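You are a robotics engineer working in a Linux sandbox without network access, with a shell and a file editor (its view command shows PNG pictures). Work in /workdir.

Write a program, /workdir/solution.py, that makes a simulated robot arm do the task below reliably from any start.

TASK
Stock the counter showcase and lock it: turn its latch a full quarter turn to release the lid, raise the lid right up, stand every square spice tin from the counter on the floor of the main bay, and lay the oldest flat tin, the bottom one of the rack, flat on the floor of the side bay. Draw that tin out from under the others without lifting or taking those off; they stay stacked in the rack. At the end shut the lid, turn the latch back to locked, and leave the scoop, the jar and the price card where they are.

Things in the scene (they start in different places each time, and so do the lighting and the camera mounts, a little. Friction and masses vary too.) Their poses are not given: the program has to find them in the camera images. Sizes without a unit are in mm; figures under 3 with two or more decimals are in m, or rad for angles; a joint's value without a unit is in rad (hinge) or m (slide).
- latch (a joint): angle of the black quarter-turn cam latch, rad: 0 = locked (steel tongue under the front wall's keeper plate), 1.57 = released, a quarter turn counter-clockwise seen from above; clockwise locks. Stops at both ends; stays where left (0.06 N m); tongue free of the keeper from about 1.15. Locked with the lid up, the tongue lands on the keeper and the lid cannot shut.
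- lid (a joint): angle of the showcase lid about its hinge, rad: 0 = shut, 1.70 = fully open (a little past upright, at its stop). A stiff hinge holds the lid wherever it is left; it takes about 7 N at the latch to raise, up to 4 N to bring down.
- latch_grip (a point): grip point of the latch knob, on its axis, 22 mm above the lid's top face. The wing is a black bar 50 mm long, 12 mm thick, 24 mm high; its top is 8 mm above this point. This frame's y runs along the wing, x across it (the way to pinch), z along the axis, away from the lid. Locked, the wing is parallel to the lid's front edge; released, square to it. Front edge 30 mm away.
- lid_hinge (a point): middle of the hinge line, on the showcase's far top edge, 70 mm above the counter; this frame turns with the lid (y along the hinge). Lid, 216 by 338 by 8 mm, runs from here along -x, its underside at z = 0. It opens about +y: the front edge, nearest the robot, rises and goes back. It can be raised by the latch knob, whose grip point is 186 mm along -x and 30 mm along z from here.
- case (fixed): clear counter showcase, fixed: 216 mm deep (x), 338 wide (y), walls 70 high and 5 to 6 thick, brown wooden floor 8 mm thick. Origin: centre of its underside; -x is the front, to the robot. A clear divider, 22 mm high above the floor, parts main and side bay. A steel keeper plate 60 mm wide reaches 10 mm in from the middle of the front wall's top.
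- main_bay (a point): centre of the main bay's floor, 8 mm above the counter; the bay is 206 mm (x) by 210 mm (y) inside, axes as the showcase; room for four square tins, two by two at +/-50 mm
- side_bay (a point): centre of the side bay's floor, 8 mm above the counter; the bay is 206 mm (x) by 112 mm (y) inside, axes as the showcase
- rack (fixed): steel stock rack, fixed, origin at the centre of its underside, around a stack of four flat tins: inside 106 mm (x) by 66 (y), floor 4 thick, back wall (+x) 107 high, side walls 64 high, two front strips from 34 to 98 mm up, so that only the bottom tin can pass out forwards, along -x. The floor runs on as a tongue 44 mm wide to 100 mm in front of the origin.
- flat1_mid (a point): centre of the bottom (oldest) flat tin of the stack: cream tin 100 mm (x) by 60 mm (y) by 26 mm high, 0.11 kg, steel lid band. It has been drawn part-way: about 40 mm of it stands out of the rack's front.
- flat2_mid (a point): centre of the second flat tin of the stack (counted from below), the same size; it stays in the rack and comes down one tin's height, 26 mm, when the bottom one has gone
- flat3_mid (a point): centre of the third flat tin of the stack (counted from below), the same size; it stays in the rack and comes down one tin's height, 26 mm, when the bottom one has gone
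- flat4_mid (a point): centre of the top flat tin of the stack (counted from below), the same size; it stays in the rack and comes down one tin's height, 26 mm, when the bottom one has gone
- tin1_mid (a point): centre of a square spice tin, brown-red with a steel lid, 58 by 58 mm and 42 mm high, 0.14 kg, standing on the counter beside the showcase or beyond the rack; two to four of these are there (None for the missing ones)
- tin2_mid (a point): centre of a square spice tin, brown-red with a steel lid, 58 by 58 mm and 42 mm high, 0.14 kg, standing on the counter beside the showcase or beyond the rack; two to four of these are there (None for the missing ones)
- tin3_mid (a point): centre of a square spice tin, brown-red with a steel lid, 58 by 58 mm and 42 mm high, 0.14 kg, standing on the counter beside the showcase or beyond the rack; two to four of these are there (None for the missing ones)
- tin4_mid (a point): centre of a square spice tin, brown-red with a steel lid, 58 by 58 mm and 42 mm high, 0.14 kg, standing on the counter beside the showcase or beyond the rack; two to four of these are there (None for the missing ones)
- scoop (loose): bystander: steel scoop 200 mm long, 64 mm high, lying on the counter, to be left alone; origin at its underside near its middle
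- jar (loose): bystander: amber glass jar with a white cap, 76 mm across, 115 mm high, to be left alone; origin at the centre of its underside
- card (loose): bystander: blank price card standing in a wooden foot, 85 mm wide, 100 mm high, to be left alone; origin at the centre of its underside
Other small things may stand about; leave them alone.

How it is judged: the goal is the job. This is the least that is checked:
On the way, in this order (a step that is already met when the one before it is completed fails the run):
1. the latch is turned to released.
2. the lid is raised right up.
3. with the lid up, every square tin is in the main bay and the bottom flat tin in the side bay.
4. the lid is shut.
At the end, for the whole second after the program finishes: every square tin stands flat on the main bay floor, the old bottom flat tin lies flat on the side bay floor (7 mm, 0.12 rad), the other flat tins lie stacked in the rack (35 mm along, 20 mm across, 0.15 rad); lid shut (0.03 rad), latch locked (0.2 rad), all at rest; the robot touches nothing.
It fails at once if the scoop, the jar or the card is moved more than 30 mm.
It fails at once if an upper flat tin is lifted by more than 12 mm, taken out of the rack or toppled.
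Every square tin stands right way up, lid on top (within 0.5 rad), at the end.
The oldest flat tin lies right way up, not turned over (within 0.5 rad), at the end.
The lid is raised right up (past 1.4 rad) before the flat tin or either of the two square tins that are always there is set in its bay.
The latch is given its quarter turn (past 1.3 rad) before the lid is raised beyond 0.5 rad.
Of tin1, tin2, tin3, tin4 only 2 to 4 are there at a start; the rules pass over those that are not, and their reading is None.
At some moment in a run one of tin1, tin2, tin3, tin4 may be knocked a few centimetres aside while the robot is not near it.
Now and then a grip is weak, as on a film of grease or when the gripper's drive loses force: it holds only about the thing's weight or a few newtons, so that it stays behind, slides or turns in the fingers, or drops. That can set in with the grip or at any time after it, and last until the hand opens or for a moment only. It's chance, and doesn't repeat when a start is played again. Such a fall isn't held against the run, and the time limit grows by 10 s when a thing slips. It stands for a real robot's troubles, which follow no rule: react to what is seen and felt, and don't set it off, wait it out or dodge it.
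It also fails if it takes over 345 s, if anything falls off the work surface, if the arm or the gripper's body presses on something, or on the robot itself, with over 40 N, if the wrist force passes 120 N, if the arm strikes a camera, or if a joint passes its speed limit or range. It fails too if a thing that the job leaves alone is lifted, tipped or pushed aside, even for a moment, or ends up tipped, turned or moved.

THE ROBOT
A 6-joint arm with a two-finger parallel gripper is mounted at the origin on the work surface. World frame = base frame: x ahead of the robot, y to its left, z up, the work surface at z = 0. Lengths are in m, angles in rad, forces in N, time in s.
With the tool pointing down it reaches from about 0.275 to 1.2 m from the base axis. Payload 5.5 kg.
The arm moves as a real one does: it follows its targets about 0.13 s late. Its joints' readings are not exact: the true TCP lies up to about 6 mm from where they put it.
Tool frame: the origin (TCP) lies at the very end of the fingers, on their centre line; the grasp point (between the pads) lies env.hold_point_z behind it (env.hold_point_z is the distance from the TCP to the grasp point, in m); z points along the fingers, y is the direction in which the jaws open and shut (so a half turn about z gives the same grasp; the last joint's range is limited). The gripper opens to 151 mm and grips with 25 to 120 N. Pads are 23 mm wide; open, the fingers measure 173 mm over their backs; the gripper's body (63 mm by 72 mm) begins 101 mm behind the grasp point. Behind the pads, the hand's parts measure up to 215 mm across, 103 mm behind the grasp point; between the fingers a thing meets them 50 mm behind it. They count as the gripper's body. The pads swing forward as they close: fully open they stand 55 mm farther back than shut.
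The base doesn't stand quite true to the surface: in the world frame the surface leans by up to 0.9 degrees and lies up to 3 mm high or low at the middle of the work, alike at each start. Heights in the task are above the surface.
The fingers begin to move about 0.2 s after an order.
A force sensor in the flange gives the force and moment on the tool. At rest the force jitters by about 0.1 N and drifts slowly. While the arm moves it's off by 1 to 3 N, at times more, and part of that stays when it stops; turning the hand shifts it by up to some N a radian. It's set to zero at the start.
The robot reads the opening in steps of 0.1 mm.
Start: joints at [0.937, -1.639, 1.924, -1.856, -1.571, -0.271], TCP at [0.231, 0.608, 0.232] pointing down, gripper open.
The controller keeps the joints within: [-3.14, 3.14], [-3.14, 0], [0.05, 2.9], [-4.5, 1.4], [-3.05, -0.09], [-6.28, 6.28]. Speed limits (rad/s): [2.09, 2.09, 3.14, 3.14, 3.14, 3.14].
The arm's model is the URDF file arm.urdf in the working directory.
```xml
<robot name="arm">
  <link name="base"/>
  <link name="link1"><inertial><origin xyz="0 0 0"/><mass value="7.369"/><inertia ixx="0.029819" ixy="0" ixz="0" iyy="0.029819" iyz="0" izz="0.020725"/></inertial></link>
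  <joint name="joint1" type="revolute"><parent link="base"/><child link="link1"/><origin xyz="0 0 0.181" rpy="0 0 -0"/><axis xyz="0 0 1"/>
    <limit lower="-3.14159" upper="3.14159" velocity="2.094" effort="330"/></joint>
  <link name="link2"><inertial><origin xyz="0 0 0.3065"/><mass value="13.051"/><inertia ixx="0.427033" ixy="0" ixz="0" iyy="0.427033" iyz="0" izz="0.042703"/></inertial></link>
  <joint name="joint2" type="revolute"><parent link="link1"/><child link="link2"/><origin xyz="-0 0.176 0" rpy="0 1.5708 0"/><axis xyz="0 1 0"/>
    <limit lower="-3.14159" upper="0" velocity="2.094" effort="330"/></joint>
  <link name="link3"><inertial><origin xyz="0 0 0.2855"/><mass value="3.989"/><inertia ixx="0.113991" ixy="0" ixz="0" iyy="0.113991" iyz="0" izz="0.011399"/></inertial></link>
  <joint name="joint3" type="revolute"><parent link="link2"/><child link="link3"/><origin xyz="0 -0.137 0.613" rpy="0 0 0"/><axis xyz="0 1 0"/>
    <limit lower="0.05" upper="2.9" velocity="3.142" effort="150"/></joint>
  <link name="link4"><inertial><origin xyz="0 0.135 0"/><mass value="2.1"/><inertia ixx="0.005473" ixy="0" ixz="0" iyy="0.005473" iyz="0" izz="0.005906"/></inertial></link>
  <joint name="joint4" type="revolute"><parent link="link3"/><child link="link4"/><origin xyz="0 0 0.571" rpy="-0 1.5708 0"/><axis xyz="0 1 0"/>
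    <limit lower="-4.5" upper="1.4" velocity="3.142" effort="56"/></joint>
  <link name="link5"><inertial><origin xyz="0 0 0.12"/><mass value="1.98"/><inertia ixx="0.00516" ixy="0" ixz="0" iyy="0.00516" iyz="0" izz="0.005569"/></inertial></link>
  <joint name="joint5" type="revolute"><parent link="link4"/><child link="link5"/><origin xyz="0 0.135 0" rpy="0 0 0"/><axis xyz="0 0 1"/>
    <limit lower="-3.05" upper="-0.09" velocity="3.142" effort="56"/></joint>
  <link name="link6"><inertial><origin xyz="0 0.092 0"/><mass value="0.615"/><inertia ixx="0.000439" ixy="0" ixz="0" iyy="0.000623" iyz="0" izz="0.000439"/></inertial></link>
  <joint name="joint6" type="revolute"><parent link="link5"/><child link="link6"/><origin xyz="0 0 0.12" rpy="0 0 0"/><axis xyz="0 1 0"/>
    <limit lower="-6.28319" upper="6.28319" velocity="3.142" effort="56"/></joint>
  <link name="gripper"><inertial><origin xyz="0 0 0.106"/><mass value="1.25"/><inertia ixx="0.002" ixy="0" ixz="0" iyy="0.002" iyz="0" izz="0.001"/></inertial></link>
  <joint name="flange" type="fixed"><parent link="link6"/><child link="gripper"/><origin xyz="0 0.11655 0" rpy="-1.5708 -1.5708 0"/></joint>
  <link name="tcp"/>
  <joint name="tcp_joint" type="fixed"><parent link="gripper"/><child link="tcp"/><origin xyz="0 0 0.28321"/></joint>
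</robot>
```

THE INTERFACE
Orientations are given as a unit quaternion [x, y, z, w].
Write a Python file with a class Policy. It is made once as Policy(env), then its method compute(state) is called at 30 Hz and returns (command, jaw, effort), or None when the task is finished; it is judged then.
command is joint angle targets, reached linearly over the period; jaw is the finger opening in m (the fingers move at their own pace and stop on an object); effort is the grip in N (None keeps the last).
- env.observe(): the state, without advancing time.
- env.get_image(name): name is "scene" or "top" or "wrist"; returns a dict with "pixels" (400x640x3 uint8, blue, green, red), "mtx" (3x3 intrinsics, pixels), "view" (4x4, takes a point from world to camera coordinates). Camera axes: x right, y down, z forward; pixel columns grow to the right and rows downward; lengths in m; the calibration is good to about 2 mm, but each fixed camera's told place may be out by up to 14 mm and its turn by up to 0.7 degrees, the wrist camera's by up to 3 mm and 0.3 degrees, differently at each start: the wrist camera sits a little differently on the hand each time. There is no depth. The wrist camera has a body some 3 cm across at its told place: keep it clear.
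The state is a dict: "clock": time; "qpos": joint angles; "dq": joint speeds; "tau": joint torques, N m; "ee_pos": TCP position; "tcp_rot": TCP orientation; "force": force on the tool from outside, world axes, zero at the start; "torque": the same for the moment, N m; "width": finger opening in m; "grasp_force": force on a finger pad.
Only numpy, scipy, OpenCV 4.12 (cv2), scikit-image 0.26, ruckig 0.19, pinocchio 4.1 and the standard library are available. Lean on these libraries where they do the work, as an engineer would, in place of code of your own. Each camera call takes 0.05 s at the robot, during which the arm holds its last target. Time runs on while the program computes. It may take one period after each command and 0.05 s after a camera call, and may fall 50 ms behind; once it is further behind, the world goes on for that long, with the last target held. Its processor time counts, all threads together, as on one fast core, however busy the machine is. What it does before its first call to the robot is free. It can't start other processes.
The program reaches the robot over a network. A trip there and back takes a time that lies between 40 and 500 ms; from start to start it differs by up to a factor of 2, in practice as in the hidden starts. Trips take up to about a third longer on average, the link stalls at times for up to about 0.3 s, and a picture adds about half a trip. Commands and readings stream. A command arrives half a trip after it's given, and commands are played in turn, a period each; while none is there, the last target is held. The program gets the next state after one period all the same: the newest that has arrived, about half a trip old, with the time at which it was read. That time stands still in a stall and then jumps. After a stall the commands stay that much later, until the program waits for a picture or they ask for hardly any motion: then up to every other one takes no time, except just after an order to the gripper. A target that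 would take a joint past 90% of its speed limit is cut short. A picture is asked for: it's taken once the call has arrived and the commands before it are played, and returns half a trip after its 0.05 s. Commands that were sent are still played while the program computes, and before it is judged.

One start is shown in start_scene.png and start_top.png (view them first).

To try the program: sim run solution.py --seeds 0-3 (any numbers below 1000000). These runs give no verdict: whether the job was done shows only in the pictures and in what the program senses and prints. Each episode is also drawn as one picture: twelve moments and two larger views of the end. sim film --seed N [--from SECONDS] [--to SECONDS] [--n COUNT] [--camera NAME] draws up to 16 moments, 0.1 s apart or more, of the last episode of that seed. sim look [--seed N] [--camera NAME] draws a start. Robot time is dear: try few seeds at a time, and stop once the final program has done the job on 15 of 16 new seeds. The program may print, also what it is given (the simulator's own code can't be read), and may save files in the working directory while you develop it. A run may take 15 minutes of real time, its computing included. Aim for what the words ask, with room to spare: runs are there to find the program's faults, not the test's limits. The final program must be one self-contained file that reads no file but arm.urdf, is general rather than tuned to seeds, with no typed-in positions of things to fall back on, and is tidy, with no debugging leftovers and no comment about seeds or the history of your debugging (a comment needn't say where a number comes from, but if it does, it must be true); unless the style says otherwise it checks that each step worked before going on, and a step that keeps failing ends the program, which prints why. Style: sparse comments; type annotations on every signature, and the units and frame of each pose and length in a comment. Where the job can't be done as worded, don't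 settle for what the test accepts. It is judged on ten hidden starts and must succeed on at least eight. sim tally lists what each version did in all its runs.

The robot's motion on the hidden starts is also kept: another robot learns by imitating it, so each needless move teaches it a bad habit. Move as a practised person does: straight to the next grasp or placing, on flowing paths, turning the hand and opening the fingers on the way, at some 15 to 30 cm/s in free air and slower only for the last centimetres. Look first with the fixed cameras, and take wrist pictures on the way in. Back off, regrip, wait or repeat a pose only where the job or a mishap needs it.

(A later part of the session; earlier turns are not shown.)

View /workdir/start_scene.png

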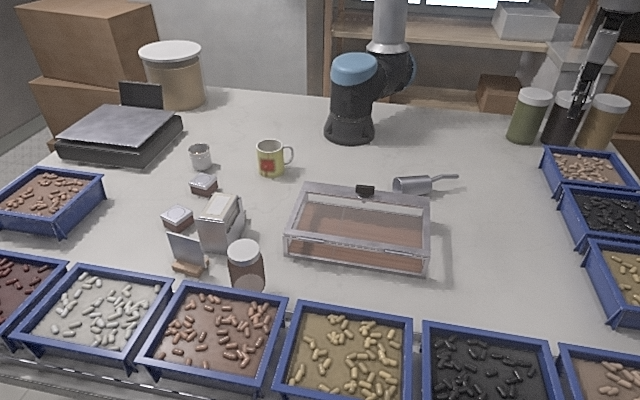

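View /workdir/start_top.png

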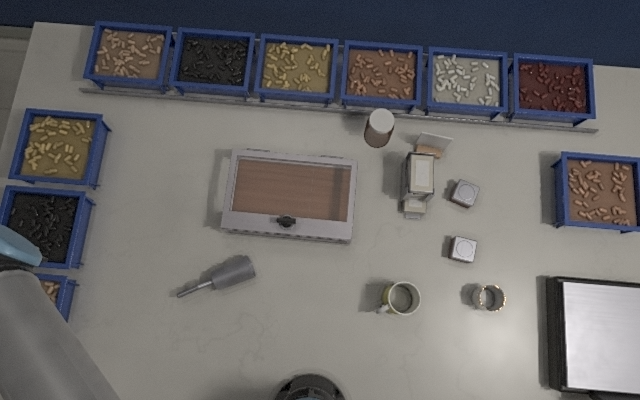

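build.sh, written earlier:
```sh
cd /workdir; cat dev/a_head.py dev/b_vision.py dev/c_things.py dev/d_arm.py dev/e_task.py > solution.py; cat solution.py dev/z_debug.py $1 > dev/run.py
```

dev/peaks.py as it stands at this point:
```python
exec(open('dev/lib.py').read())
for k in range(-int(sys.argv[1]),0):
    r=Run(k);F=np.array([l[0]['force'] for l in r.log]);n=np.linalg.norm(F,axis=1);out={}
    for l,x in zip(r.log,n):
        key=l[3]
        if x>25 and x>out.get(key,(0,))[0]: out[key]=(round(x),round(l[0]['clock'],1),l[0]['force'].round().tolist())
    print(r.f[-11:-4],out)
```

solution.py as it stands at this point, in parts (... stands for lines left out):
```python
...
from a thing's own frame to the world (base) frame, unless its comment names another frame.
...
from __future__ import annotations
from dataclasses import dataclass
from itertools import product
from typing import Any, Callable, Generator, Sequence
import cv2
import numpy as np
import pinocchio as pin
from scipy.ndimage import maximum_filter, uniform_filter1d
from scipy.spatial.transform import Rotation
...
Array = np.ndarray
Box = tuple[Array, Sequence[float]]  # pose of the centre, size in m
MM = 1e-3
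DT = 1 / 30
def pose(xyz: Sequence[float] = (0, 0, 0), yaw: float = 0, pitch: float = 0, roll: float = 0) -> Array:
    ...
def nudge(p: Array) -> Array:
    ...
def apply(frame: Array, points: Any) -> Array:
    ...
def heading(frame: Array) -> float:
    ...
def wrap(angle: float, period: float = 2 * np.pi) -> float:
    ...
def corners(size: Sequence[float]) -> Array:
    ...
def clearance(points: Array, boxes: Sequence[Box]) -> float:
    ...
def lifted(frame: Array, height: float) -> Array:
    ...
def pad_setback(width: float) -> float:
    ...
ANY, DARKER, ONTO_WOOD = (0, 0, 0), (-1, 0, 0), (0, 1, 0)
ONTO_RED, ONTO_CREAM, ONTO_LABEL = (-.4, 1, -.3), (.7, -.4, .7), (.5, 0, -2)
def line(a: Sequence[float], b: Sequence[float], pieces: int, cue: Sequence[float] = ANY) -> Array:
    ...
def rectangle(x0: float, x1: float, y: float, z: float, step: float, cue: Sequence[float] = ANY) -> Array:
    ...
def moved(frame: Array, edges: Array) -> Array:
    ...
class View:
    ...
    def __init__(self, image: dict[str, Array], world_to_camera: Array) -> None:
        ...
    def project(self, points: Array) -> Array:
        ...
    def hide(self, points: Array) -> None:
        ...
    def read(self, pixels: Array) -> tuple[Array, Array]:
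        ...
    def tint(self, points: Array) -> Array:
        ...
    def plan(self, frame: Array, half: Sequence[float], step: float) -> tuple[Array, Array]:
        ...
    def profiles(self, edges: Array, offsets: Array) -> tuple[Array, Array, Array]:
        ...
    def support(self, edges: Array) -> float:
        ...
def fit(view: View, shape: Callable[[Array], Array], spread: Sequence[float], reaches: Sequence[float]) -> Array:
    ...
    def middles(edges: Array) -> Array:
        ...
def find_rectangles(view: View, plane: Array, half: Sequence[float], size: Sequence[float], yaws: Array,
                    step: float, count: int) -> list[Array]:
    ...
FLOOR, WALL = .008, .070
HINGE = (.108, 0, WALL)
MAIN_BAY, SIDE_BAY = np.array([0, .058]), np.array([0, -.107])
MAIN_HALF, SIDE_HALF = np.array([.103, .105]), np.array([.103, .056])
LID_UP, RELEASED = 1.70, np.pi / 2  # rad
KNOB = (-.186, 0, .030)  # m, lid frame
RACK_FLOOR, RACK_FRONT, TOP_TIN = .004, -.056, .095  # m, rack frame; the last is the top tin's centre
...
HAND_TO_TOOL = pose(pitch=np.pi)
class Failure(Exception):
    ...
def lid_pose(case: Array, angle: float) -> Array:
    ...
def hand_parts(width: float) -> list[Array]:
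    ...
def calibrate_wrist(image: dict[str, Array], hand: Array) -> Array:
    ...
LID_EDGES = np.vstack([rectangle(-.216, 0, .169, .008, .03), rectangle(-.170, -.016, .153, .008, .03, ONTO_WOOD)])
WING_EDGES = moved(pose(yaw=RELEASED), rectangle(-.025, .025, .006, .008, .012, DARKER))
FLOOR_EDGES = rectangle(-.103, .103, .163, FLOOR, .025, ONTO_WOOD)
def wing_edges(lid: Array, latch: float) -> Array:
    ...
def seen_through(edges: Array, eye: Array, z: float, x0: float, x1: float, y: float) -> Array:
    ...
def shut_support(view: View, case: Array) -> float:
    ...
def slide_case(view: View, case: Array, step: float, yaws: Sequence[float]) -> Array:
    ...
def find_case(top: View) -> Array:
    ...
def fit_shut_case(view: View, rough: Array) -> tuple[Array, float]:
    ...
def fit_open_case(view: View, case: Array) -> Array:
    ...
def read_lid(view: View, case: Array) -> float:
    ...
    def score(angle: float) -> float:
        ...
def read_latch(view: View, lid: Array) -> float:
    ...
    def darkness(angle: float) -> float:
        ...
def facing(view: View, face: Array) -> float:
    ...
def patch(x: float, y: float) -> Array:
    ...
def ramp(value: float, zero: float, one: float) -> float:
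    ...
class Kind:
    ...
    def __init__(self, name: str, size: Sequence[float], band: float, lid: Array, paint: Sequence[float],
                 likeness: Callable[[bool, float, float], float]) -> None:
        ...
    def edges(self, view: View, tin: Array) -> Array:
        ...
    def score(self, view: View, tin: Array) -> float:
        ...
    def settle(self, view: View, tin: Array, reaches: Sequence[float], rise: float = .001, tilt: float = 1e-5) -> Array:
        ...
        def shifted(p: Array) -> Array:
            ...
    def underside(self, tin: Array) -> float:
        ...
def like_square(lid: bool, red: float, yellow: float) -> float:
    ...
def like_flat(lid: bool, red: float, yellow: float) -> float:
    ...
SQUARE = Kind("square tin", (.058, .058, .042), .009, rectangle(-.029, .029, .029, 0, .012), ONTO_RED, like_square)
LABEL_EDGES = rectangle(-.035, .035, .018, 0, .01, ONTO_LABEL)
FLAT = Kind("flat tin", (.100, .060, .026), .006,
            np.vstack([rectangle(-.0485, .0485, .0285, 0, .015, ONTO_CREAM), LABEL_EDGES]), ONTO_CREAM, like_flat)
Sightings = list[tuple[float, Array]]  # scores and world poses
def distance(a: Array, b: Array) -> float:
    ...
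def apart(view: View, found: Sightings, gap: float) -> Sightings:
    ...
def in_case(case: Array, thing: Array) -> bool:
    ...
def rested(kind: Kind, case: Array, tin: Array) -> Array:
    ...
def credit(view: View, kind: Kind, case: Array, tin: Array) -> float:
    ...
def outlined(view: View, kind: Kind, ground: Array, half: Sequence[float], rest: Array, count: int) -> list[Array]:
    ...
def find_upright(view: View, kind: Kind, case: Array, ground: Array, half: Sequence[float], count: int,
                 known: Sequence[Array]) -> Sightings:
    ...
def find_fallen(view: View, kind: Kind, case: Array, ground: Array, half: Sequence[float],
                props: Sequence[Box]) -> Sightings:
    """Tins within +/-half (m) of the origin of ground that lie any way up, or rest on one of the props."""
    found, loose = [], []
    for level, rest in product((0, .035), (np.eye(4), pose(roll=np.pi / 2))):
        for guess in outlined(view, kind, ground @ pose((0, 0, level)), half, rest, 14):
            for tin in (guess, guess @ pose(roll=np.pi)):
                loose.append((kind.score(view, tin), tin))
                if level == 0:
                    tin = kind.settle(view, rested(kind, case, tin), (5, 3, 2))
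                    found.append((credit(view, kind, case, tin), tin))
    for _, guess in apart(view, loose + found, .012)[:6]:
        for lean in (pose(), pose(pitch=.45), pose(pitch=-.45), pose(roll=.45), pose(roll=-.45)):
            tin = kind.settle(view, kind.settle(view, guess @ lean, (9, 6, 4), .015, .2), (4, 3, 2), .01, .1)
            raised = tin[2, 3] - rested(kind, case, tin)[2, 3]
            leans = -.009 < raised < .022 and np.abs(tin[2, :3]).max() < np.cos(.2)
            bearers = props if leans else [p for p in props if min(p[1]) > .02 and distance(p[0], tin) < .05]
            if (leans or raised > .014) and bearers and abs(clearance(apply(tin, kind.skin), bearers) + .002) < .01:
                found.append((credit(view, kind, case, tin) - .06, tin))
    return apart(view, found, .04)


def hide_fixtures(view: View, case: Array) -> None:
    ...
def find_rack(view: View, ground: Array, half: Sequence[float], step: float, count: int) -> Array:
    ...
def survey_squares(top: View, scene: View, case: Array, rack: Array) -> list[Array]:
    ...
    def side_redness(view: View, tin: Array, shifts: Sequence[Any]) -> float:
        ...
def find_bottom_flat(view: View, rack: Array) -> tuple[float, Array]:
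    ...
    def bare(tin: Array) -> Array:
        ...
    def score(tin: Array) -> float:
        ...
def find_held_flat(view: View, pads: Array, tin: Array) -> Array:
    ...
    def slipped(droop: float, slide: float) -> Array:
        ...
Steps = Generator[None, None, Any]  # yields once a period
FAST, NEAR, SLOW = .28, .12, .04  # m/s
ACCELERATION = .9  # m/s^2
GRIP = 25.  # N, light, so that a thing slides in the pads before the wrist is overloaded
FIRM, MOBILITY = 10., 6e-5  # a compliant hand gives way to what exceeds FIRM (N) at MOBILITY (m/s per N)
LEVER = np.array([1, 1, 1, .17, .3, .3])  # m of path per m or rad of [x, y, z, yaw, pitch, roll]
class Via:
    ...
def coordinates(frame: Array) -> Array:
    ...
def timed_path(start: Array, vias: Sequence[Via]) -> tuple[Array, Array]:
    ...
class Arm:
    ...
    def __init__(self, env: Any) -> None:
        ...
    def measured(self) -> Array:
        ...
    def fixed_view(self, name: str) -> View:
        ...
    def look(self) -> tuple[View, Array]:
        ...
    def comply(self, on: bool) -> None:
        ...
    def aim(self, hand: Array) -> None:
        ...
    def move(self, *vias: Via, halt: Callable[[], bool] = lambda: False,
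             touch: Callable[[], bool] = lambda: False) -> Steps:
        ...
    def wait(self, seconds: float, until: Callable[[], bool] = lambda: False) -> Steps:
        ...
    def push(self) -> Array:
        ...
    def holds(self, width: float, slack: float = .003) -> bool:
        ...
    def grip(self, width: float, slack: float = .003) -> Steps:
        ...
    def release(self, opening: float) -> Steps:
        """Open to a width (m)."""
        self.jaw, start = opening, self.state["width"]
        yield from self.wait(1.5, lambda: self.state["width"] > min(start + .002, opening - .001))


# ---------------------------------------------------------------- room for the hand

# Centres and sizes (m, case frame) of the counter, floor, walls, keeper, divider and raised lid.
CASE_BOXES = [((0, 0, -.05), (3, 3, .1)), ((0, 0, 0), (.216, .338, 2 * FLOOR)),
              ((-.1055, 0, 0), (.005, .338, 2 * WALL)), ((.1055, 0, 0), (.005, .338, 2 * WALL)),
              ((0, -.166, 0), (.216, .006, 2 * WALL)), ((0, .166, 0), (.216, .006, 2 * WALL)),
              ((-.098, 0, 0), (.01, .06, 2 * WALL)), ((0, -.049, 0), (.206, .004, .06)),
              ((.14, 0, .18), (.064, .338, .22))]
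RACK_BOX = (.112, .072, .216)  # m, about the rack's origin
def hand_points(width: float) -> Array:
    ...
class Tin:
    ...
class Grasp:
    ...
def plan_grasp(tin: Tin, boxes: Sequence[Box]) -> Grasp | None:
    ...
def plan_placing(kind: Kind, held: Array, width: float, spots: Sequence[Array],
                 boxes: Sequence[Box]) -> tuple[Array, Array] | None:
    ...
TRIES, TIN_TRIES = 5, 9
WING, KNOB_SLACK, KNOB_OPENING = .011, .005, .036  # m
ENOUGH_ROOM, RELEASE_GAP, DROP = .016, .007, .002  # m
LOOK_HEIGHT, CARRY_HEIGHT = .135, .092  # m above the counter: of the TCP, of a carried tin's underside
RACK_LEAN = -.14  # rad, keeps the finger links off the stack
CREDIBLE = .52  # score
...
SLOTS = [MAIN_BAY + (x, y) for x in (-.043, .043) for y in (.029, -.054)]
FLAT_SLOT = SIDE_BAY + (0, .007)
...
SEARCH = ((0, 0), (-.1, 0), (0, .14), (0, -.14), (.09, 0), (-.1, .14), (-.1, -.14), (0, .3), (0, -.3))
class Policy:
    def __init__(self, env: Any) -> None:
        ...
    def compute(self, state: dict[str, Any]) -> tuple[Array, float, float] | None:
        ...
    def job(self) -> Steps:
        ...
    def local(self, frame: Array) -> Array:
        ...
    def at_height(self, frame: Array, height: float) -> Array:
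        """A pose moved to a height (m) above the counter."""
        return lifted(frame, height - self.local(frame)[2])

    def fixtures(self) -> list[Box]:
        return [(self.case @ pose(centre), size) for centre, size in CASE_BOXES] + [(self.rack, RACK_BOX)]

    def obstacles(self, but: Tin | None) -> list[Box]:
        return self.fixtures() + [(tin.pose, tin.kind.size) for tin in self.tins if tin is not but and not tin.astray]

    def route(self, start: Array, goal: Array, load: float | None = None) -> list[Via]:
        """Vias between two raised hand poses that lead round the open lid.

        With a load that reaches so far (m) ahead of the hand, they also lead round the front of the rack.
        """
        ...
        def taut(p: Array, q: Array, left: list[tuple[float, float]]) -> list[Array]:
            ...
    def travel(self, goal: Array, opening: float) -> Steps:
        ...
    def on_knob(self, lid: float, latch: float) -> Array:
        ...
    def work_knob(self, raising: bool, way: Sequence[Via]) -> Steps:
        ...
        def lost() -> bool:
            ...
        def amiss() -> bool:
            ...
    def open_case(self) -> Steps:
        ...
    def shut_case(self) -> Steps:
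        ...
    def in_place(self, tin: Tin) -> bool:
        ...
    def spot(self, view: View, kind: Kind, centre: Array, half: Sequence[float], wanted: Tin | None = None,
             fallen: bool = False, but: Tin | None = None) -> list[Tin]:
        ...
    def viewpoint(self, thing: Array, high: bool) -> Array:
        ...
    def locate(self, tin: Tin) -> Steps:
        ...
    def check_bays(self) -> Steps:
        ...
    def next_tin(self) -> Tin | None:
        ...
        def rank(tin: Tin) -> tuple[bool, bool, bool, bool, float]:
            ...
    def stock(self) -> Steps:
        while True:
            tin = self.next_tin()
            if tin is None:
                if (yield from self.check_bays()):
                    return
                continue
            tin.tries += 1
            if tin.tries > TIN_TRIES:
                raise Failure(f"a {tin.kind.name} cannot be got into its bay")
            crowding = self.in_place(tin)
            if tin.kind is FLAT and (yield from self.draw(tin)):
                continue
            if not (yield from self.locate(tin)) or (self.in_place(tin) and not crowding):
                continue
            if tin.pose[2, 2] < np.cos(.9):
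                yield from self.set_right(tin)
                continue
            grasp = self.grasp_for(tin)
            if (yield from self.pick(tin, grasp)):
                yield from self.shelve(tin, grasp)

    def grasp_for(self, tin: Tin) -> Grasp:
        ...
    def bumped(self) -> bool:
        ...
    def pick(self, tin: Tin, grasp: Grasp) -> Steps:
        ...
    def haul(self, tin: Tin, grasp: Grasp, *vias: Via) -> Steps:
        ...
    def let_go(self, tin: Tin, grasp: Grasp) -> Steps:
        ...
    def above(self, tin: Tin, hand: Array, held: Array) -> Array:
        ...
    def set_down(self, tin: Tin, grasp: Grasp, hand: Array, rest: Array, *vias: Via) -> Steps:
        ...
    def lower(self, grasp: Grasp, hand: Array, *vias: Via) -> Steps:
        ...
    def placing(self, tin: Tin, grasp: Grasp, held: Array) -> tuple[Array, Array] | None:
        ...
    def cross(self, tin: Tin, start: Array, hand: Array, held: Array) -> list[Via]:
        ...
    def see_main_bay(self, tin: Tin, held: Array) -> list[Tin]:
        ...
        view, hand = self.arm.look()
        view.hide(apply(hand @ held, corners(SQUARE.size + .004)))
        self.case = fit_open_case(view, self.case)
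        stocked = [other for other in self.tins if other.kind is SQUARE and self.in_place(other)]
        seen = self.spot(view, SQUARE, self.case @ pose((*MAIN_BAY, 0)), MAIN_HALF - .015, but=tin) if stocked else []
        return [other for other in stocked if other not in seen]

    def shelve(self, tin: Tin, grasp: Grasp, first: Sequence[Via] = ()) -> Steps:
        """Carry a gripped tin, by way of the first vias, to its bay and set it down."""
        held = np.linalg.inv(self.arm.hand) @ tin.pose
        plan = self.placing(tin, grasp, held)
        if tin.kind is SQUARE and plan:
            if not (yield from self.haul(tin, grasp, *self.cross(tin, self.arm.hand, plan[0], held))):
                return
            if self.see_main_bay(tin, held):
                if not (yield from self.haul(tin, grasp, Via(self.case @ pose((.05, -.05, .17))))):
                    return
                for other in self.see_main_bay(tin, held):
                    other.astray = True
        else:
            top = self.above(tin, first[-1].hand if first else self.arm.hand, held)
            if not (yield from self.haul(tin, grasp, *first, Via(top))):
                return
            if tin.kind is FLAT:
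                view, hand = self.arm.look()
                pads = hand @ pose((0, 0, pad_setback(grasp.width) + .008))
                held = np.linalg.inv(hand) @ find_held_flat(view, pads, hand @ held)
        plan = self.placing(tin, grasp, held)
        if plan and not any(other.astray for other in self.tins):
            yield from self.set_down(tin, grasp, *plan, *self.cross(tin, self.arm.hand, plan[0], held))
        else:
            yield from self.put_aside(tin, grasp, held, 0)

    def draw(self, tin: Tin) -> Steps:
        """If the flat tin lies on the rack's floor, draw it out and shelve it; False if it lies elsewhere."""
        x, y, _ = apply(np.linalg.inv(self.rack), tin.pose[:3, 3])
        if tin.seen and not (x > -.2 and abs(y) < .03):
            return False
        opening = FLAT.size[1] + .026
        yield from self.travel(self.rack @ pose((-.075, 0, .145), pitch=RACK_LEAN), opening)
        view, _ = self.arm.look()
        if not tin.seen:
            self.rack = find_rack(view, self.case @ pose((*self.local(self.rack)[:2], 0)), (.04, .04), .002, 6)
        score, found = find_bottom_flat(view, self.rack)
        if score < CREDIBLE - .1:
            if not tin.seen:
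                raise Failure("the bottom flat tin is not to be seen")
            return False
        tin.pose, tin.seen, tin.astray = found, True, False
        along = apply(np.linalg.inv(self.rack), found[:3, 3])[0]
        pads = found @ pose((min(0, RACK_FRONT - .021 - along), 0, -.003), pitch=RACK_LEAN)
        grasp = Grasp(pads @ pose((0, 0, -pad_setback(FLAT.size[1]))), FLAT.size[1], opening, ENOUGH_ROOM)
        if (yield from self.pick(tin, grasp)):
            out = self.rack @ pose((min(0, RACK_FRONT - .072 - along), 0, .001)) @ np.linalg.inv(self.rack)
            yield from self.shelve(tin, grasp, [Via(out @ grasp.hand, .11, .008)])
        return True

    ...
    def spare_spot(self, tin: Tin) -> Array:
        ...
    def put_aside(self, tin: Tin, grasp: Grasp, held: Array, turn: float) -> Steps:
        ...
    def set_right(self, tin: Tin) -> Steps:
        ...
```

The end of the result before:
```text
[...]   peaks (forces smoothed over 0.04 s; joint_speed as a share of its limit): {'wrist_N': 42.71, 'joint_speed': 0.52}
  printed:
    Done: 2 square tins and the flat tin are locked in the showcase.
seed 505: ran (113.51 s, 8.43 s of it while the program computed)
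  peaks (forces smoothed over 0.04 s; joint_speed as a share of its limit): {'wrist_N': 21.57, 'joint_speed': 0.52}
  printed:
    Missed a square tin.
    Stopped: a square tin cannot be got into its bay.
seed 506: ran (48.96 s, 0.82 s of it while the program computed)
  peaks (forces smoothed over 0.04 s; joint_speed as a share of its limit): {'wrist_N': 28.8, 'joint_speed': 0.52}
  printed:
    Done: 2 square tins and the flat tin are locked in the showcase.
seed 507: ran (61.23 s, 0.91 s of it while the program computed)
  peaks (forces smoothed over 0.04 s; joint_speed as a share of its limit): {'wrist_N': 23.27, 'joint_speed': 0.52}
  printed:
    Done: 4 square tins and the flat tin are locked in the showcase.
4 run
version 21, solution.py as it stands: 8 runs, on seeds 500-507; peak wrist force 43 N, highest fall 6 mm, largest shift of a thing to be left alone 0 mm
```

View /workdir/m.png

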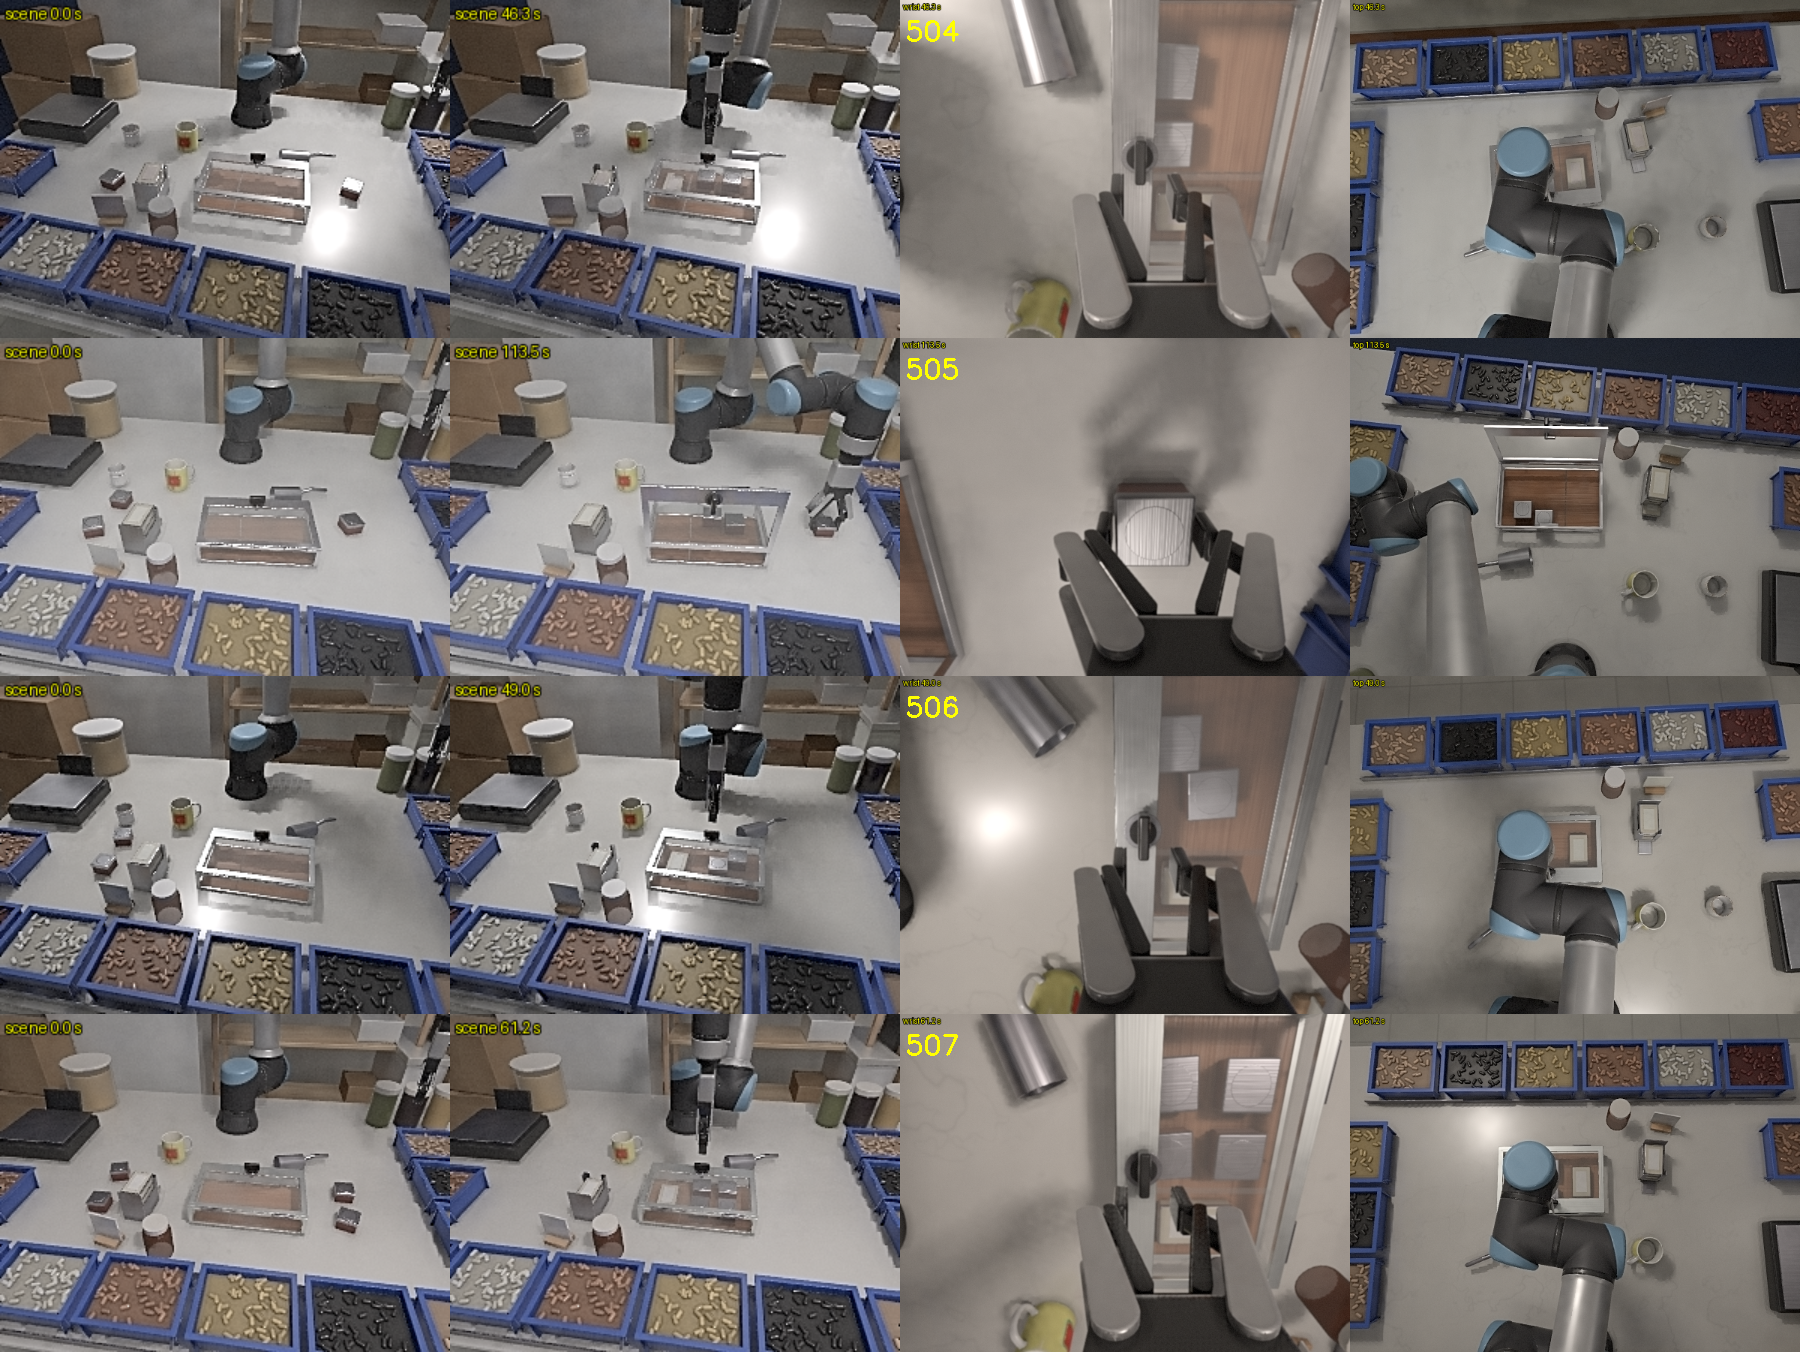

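```bash
cd /workdir; cat > dev/h_early.py <<'E'

def _hook(s,r):
    return None if s.arm.state['clock']>62 else r
Policy.hook=_hook
E
sh dev/build.sh dev/h_early.py; sim run dev/run.py --seeds 505 | grep -v drawn; python3 -c "
exec(open('dev/lib.py').read()); r=Run(-1); story(r.f,'a.png',5,len(r.pics))
for i,p in enumerate(r.pics[5:],5): print(i,p['where'],[(apply(np.linalg.inv(p['case']),t[:3,3])*1e3).round().tolist() for k,t in p.get('after',[])])"
```

View /workdir/a.png

```text
seed 505: ran (63.38 s, 4.62 s of it while the program computed)
  peaks (forces smoothed over 0.04 s; joint_speed as a share of its limit): {'wrist_N': 21.49, 'joint_speed': 0.52}
  printed:
    Missed a square tin.
    data/r_1799224858.985.pkl case [ 0.549   0.1185  0.0034  0.1034 -0.0014  0.001 ] [('s', [-10.0, 300.0, 23.0], 2), ('s', [-76.0, 80.0, 73.0], 4), ('s', [-43.0, 87.0, 28.0], 1), ('f', [-11.0, -343.0, 14.0], 0)] lid 1.675 latch 1.57
    pics 3:open_case 9:work_knob 12:locate 16:bay 20:locate 24:bay 28:locate 33:bay 35:bay 40:locate 41:locate 44:locate 47:bay 49:bay 53:locate 55:locate 59:locate 61:locate
    events []
1 run
Traceback (most recent call last):
  File "<string>", line 2, in <module>
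    exec(open('dev/lib.py').read()); r=Run(-1); story(r.f,'a.png',5,len(r.pics))
                                                ~~~~~^^^^^^^^^^^^^^^^^^^^^^^^^^^
  File "<string>", line 46, in story
IndexError: list index out of range
```

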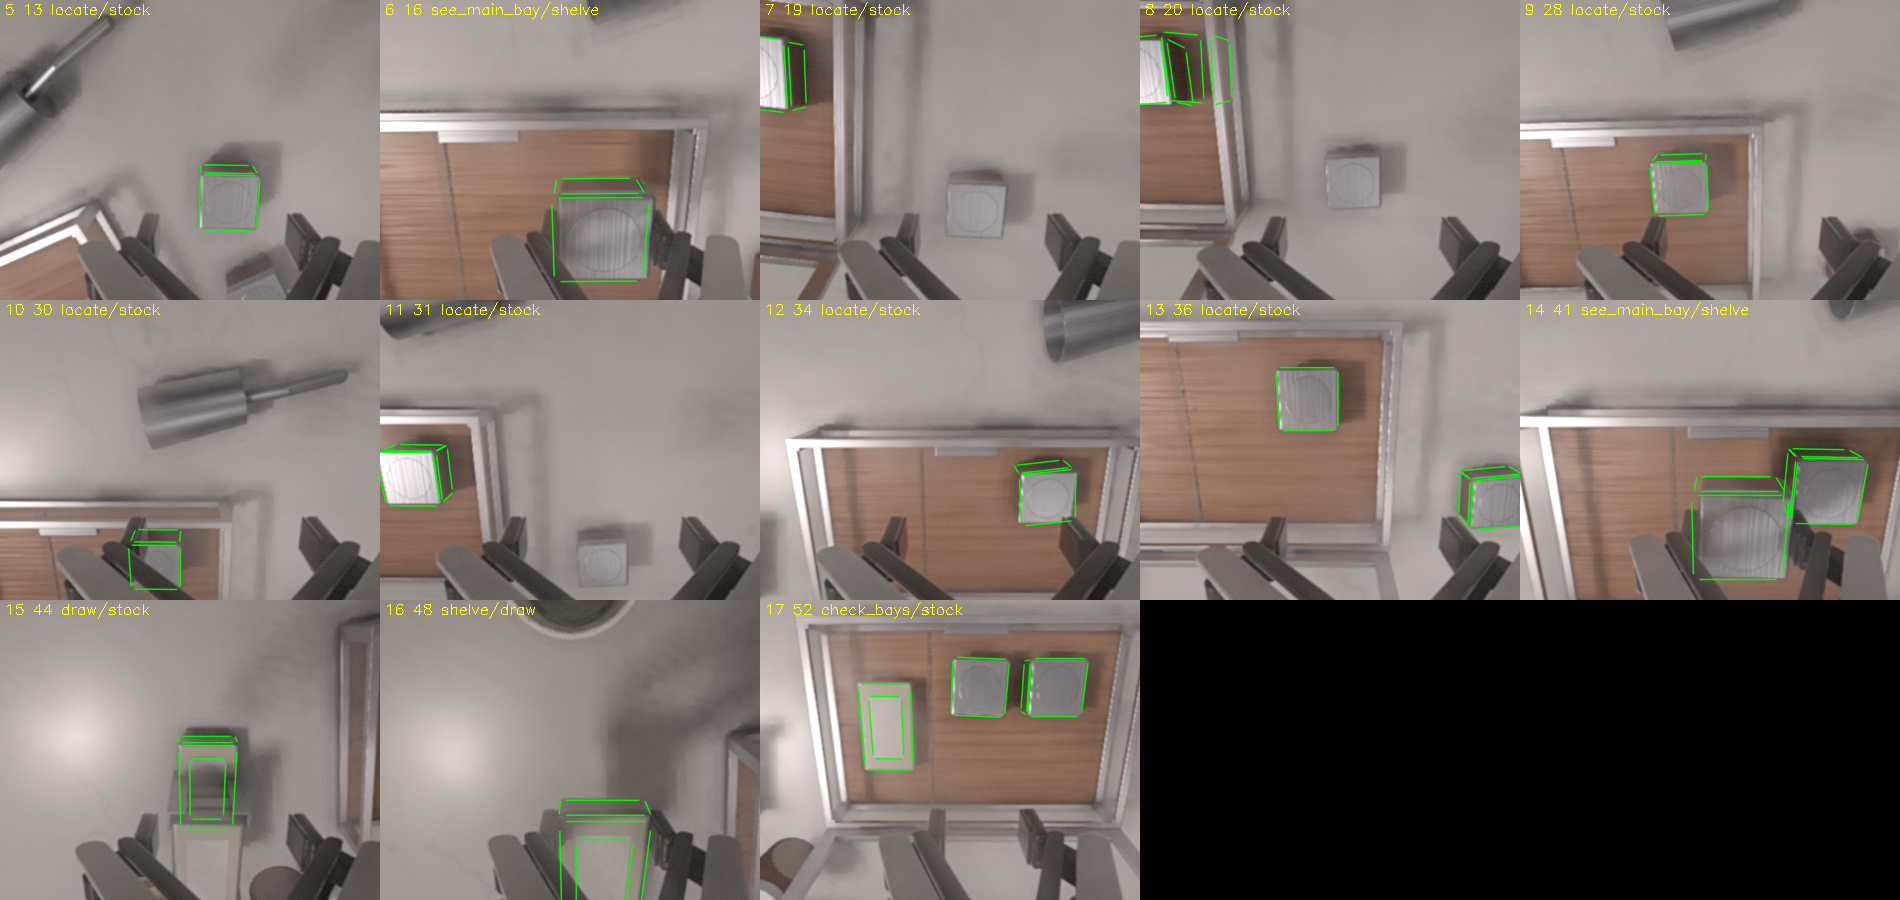

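```bash
cd /workdir; python3 -c "
exec(open('dev/lib.py').read()); r=Run(-1); story(r.f,'a.png')
for i,p in enumerate(r.pics[5:],5): print(i,p['where'],[(apply(np.linalg.inv(p['case']),t[:3,3])*1e3).round().tolist() for k,t in p.get('after',[])])
for i in (10,11,12,13,15,16,17):
    p=r.pics[i];v=r.view(i);c=p['case']
    for middle, size in CASE_BOXES[2:7]: v.hide(apply(c, corners((*size[:2], .007)) + (*middle[:2], WALL - .003)))
    F=find_upright(v,SQUARE,c,c@pose((*MAIN_BAY,.004)),MAIN_HALF-.015,6,[])
    print(i,[(round(s,2),(apply(np.linalg.inv(c),t[:3,3])*1e3).round().tolist()) for s,t in F[:4]])
"
```

View /workdir/a.png

```text
5 locate/stock [[-68.0, 308.0, 17.0]]
6 see_main_bay/shelve [[-43.0, 87.0, 113.0]]
7 locate/stock [[-149.0, -472.0, 20.0], [-43.0, 87.0, 29.0]]
8 see_main_bay/shelve [[-43.0, 4.0, 113.0], [-45.0, 88.0, 28.0]]
9 locate/stock [[-0.0, -511.0, 17.0], [-43.0, 4.0, 29.0], [-45.0, 88.0, 28.0]]
10 see_main_bay/shelve [[43.0, 87.0, 113.0], [-43.0, 4.0, 29.0], [-47.0, 87.0, 30.0]]
11 see_main_bay/shelve [[50.0, -50.0, 181.0], [-45.0, 88.0, 28.0]]
12 locate/stock [[-44.0, 88.0, 28.0]]
13 locate/stock [[-71.0, 18.0, 28.0], [-43.0, 87.0, 29.0]]
14 locate/stock [[-9.0, 302.0, 21.0], [-71.0, 18.0, 28.0], [-43.0, 87.0, 29.0]]
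15 see_main_bay/shelve [[43.0, 87.0, 113.0], [-71.0, 18.0, 28.0], [-46.0, 87.0, 30.0]]
16 see_main_bay/shelve [[50.0, -50.0, 181.0], [-45.0, 88.0, 28.0]]
17 locate/stock [[-43.0, 87.0, 28.0]]
18 locate/stock [[-77.0, 73.0, 75.0], [-43.0, 87.0, 28.0]]
19 locate/stock [[-43.0, 87.0, 28.0]]
20 locate/stock [[-76.0, 80.0, 73.0], [-43.0, 87.0, 28.0]]
10 [(0.89, [-47.0, 87.0, 30.0]), (0.87, [-74.0, 18.0, 29.0]), (0.74, [64.0, 83.0, 29.0])]
11 [(0.74, [-74.0, 18.0, 29.0]), (0.64, [-45.0, 88.0, 28.0])]
12 [(0.92, [-74.0, 18.0, 29.0]), (0.66, [-44.0, 87.0, 28.0])]
13 [(0.9, [-43.0, 87.0, 29.0]), (0.7, [-71.0, 18.0, 28.0])]
15 [(0.89, [-46.0, 87.0, 31.0]), (0.86, [-74.0, 18.0, 28.0])]
16 [(0.76, [-74.0, 18.0, 29.0]), (0.64, [-45.0, 88.0, 28.0])]
17 [(0.84, [-43.0, 87.0, 28.0]), (0.67, [-74.0, 18.0, 29.0])]
```

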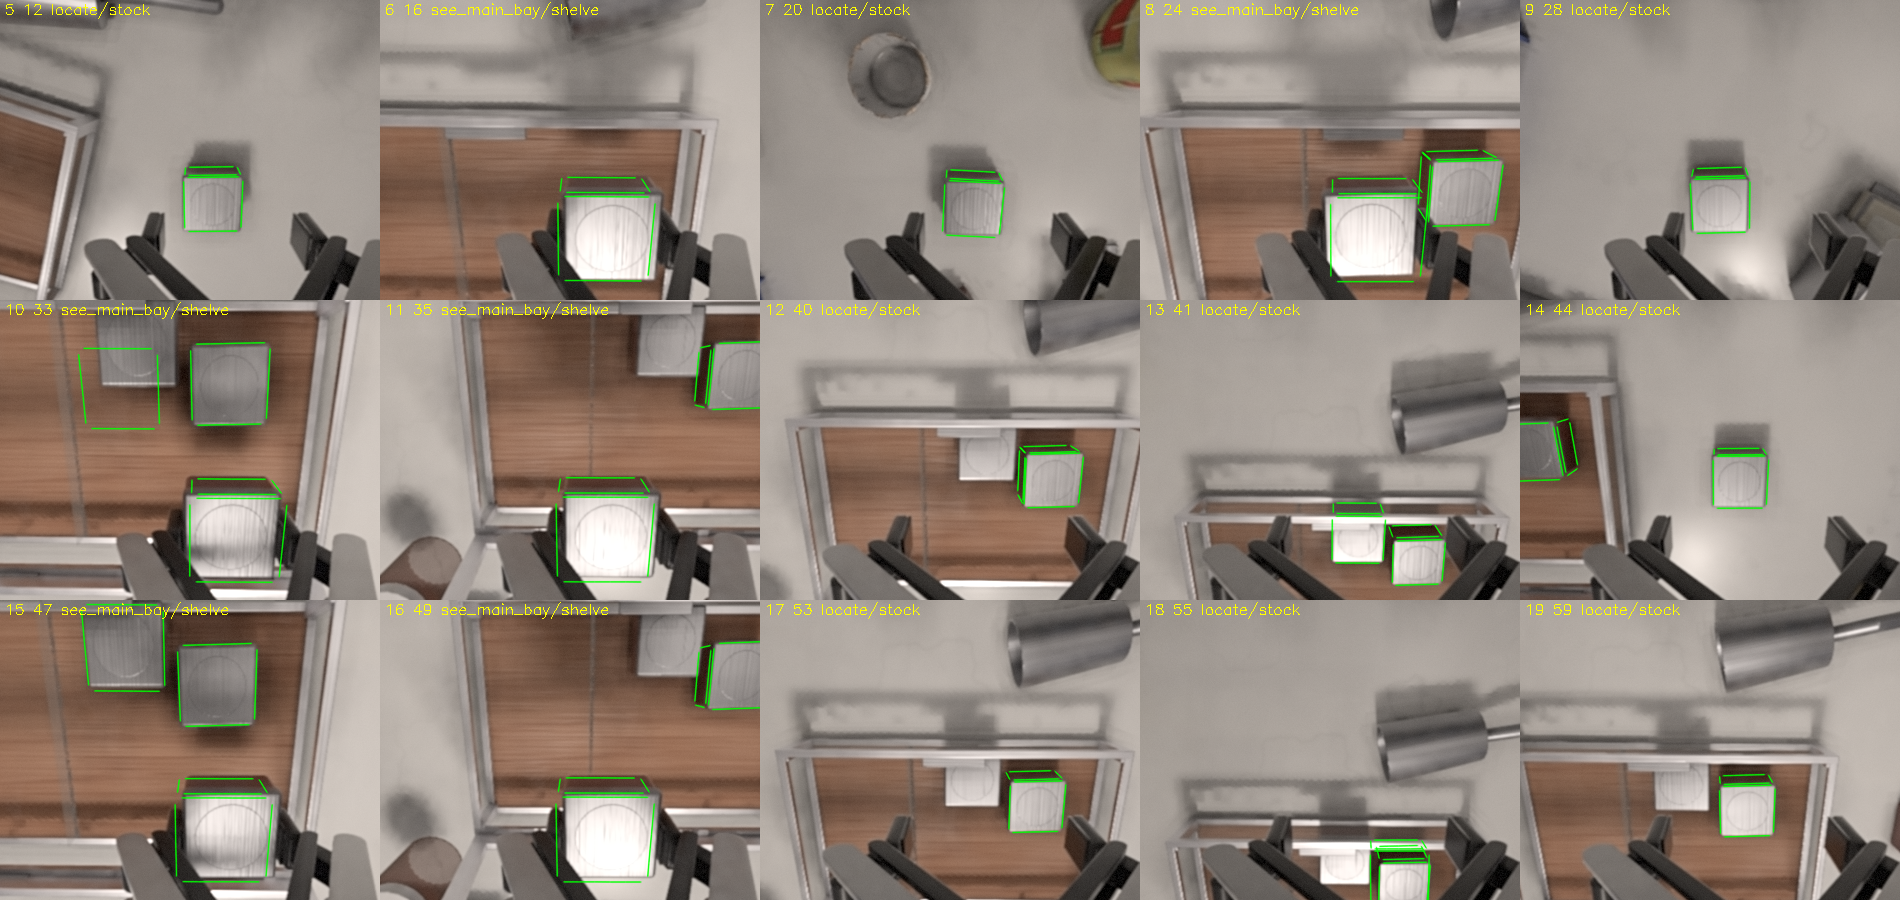

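```bash
cd /workdir; python3 - <<'E'
exec(open('dev/ed.py').read())
ed('c_things','credit(view, kind, case, tin) - .06','credit(view, kind, case, tin) - .09')
ed('e_task','of the counter, floor, walls, keeper, divider and raised lid.','of the counter, floor, walls, divider and raised lid.',
'''              ((-.098, 0, 0), (.01, .06, 2 * WALL)), ((0, -.049, 0), (.206, .004, .06)),
              ((.14, 0, .18), (.064, .338, .22))]
''','''              ((0, -.049, 0), (.206, .004, .06)), ((.14, 0, .18), (.064, .338, .22))]
KEEPER = (-.098, 0, 0), (.01, .06, 2 * WALL)  # m, case frame: the plate and the space under it
''',
'''    def obstacles(self, but: Tin | None) -> list[Box]:
        return self.fixtures() + [(tin.pose, tin.kind.size) for tin in self.tins if tin is not but and not tin.astray]
''','''    def keeper(self) -> Box:
        return self.case @ pose(KEEPER[0]), KEEPER[1]

    def obstacles(self, but: Tin | None) -> list[Box]:
        tins = [(tin.pose, tin.kind.size) for tin in self.tins if tin is not but and not tin.astray]
        return [*self.fixtures(), self.keeper(), *tins]
''',
'''in CASE_BOXES[2:7]:''','''in (*CASE_BOXES[2:6], KEEPER):''',
'''            if (yield from self.pick(tin, grasp)):
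                yield from self.shelve(tin, grasp)
''','''            under_keeper = clearance(apply(tin.pose, tin.kind.skin), [self.keeper()]) < .002
            free = [Via(pose(self.case[:3, :3] @ (.014, 0, .002)) @ grasp.hand, NEAR, .004)] if under_keeper else []
            if (yield from self.pick(tin, grasp)):
                yield from self.shelve(tin, grasp, free)
''',
'''grasp: Grasp, first: Sequence[Via] = ())''','''grasp: Grasp, first: Sequence[Via])''',
'''        plan = self.placing(tin, grasp, held)
        if tin.kind is SQUARE and plan:
            if not (yield from self.haul(tin, grasp, *self.cross(tin, self.arm.hand, plan[0], held))):''',
'''        start, plan = first[-1].hand if first else self.arm.hand, self.placing(tin, grasp, held)
        if tin.kind is SQUARE and plan:
            if not (yield from self.haul(tin, grasp, *first, *self.cross(tin, start, plan[0], held))):''',
'''            top = self.above(tin, first[-1].hand if first else self.arm.hand, held)
            if not (yield from self.haul(tin, grasp, *first, Via(top))):''',
'''            if not (yield from self.haul(tin, grasp, *first, Via(self.above(tin, start, held)))):''')
E
sh dev/build.sh; awk 'length>120{print FILENAME": "FNR": "length}' solution.py
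cat > dev/t21.py <<'E'
exec(open('dev/lib.py').read())
# any one stocked tin knocked anywhere within 7 cm: can the remaining tins still be placed?
rng=np.random.default_rng(1);c=pose((.53,.11,0));bad=0;moves=0;N=150
for n in range(N):
    P=Policy.__new__(Policy);P.case=c;P.rack=c@pose((.02,-.33,0));k=rng.integers(1,4)
    P.tins=[Tin(SQUARE,c@pose((*s,.029)),True,tries=1) for s in SLOTS[:k]]+[Tin(SQUARE,c@pose((0,-.5+.1*i,.021)),True) for i in range(4-k)]
    t=P.tins[rng.integers(k)];a=rng.uniform(0,6.3);yaw=rng.normal(0,.3);old=t.pose
    B=P.fixtures()[2:]+[(o.pose,SQUARE.size) for o in P.tins if o is not t]
    for d in np.linspace(0,rng.uniform(.03,.075),20):
        q=pose((d*np.cos(a),d*np.sin(a),0))@old@pose(yaw=yaw*d/.05)
        if clearance(apply(q,SQUARE.skin),B)<0: break
        t.pose=q
    where=P.local(t.pose)[:2].round(3)
    for step in range(12):
        t=P.next_tin()
        if t is None: break
        t.tries+=1;moves+=P.in_place(t);g=plan_grasp(t,P.obstacles(t));pl=P.placing(t,g,np.linalg.inv(g.hand)@t.pose)
        t.pose=pl[1] if pl else c@pose((0,.3,.021))
    else: bad+=1;print('stuck',k,where,round(yaw,2))
print(bad,'stuck of',N,'regrasps',moves)
E
python3 dev/t21.py; sim run dev/run.py --seeds 505 | grep -v drawn
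```

```text
seed 505: ran (54.63 s, 0.93 s of it while the program computed)
  peaks (forces smoothed over 0.04 s; joint_speed as a share of its limit): {'wrist_N': 26.03, 'joint_speed': 0.52}
  printed:
    Done: 3 square tins and the flat tin are locked in the showcase.
    data/r_1799224983.567.pkl case [ 0.5491  0.1179  0.0033  0.1036 -0.0015  0.0014] [('s', [42.0, 88.0, 29.0], 1), ('s', [-73.0, 19.0, 29.0], 1), ('s', [-44.0, 87.0, 30.0], 1), ('f', [1.0, -97.0, 22.0], 1)] lid 0.009 latch 0.00
    pics 3:open_case 9:work_knob 12:locate 16:bay 20:locate 24:bay 28:locate 33:bay 38:draw 41:shelve 45:check_bays 53:work_knob
    events []
1 run
Traceback (most recent call last):
  File "/workdir/dev/t21.py", line 17, in <module>
    t.tries+=1;moves+=P.in_place(t);g=plan_grasp(t,P.obstacles(t));pl=P.placing(t,g,np.linalg.inv(g.hand)@t.pose)
                                                                                                  ^^^^^^
AttributeError: 'NoneType' object has no attribute 'hand'
```

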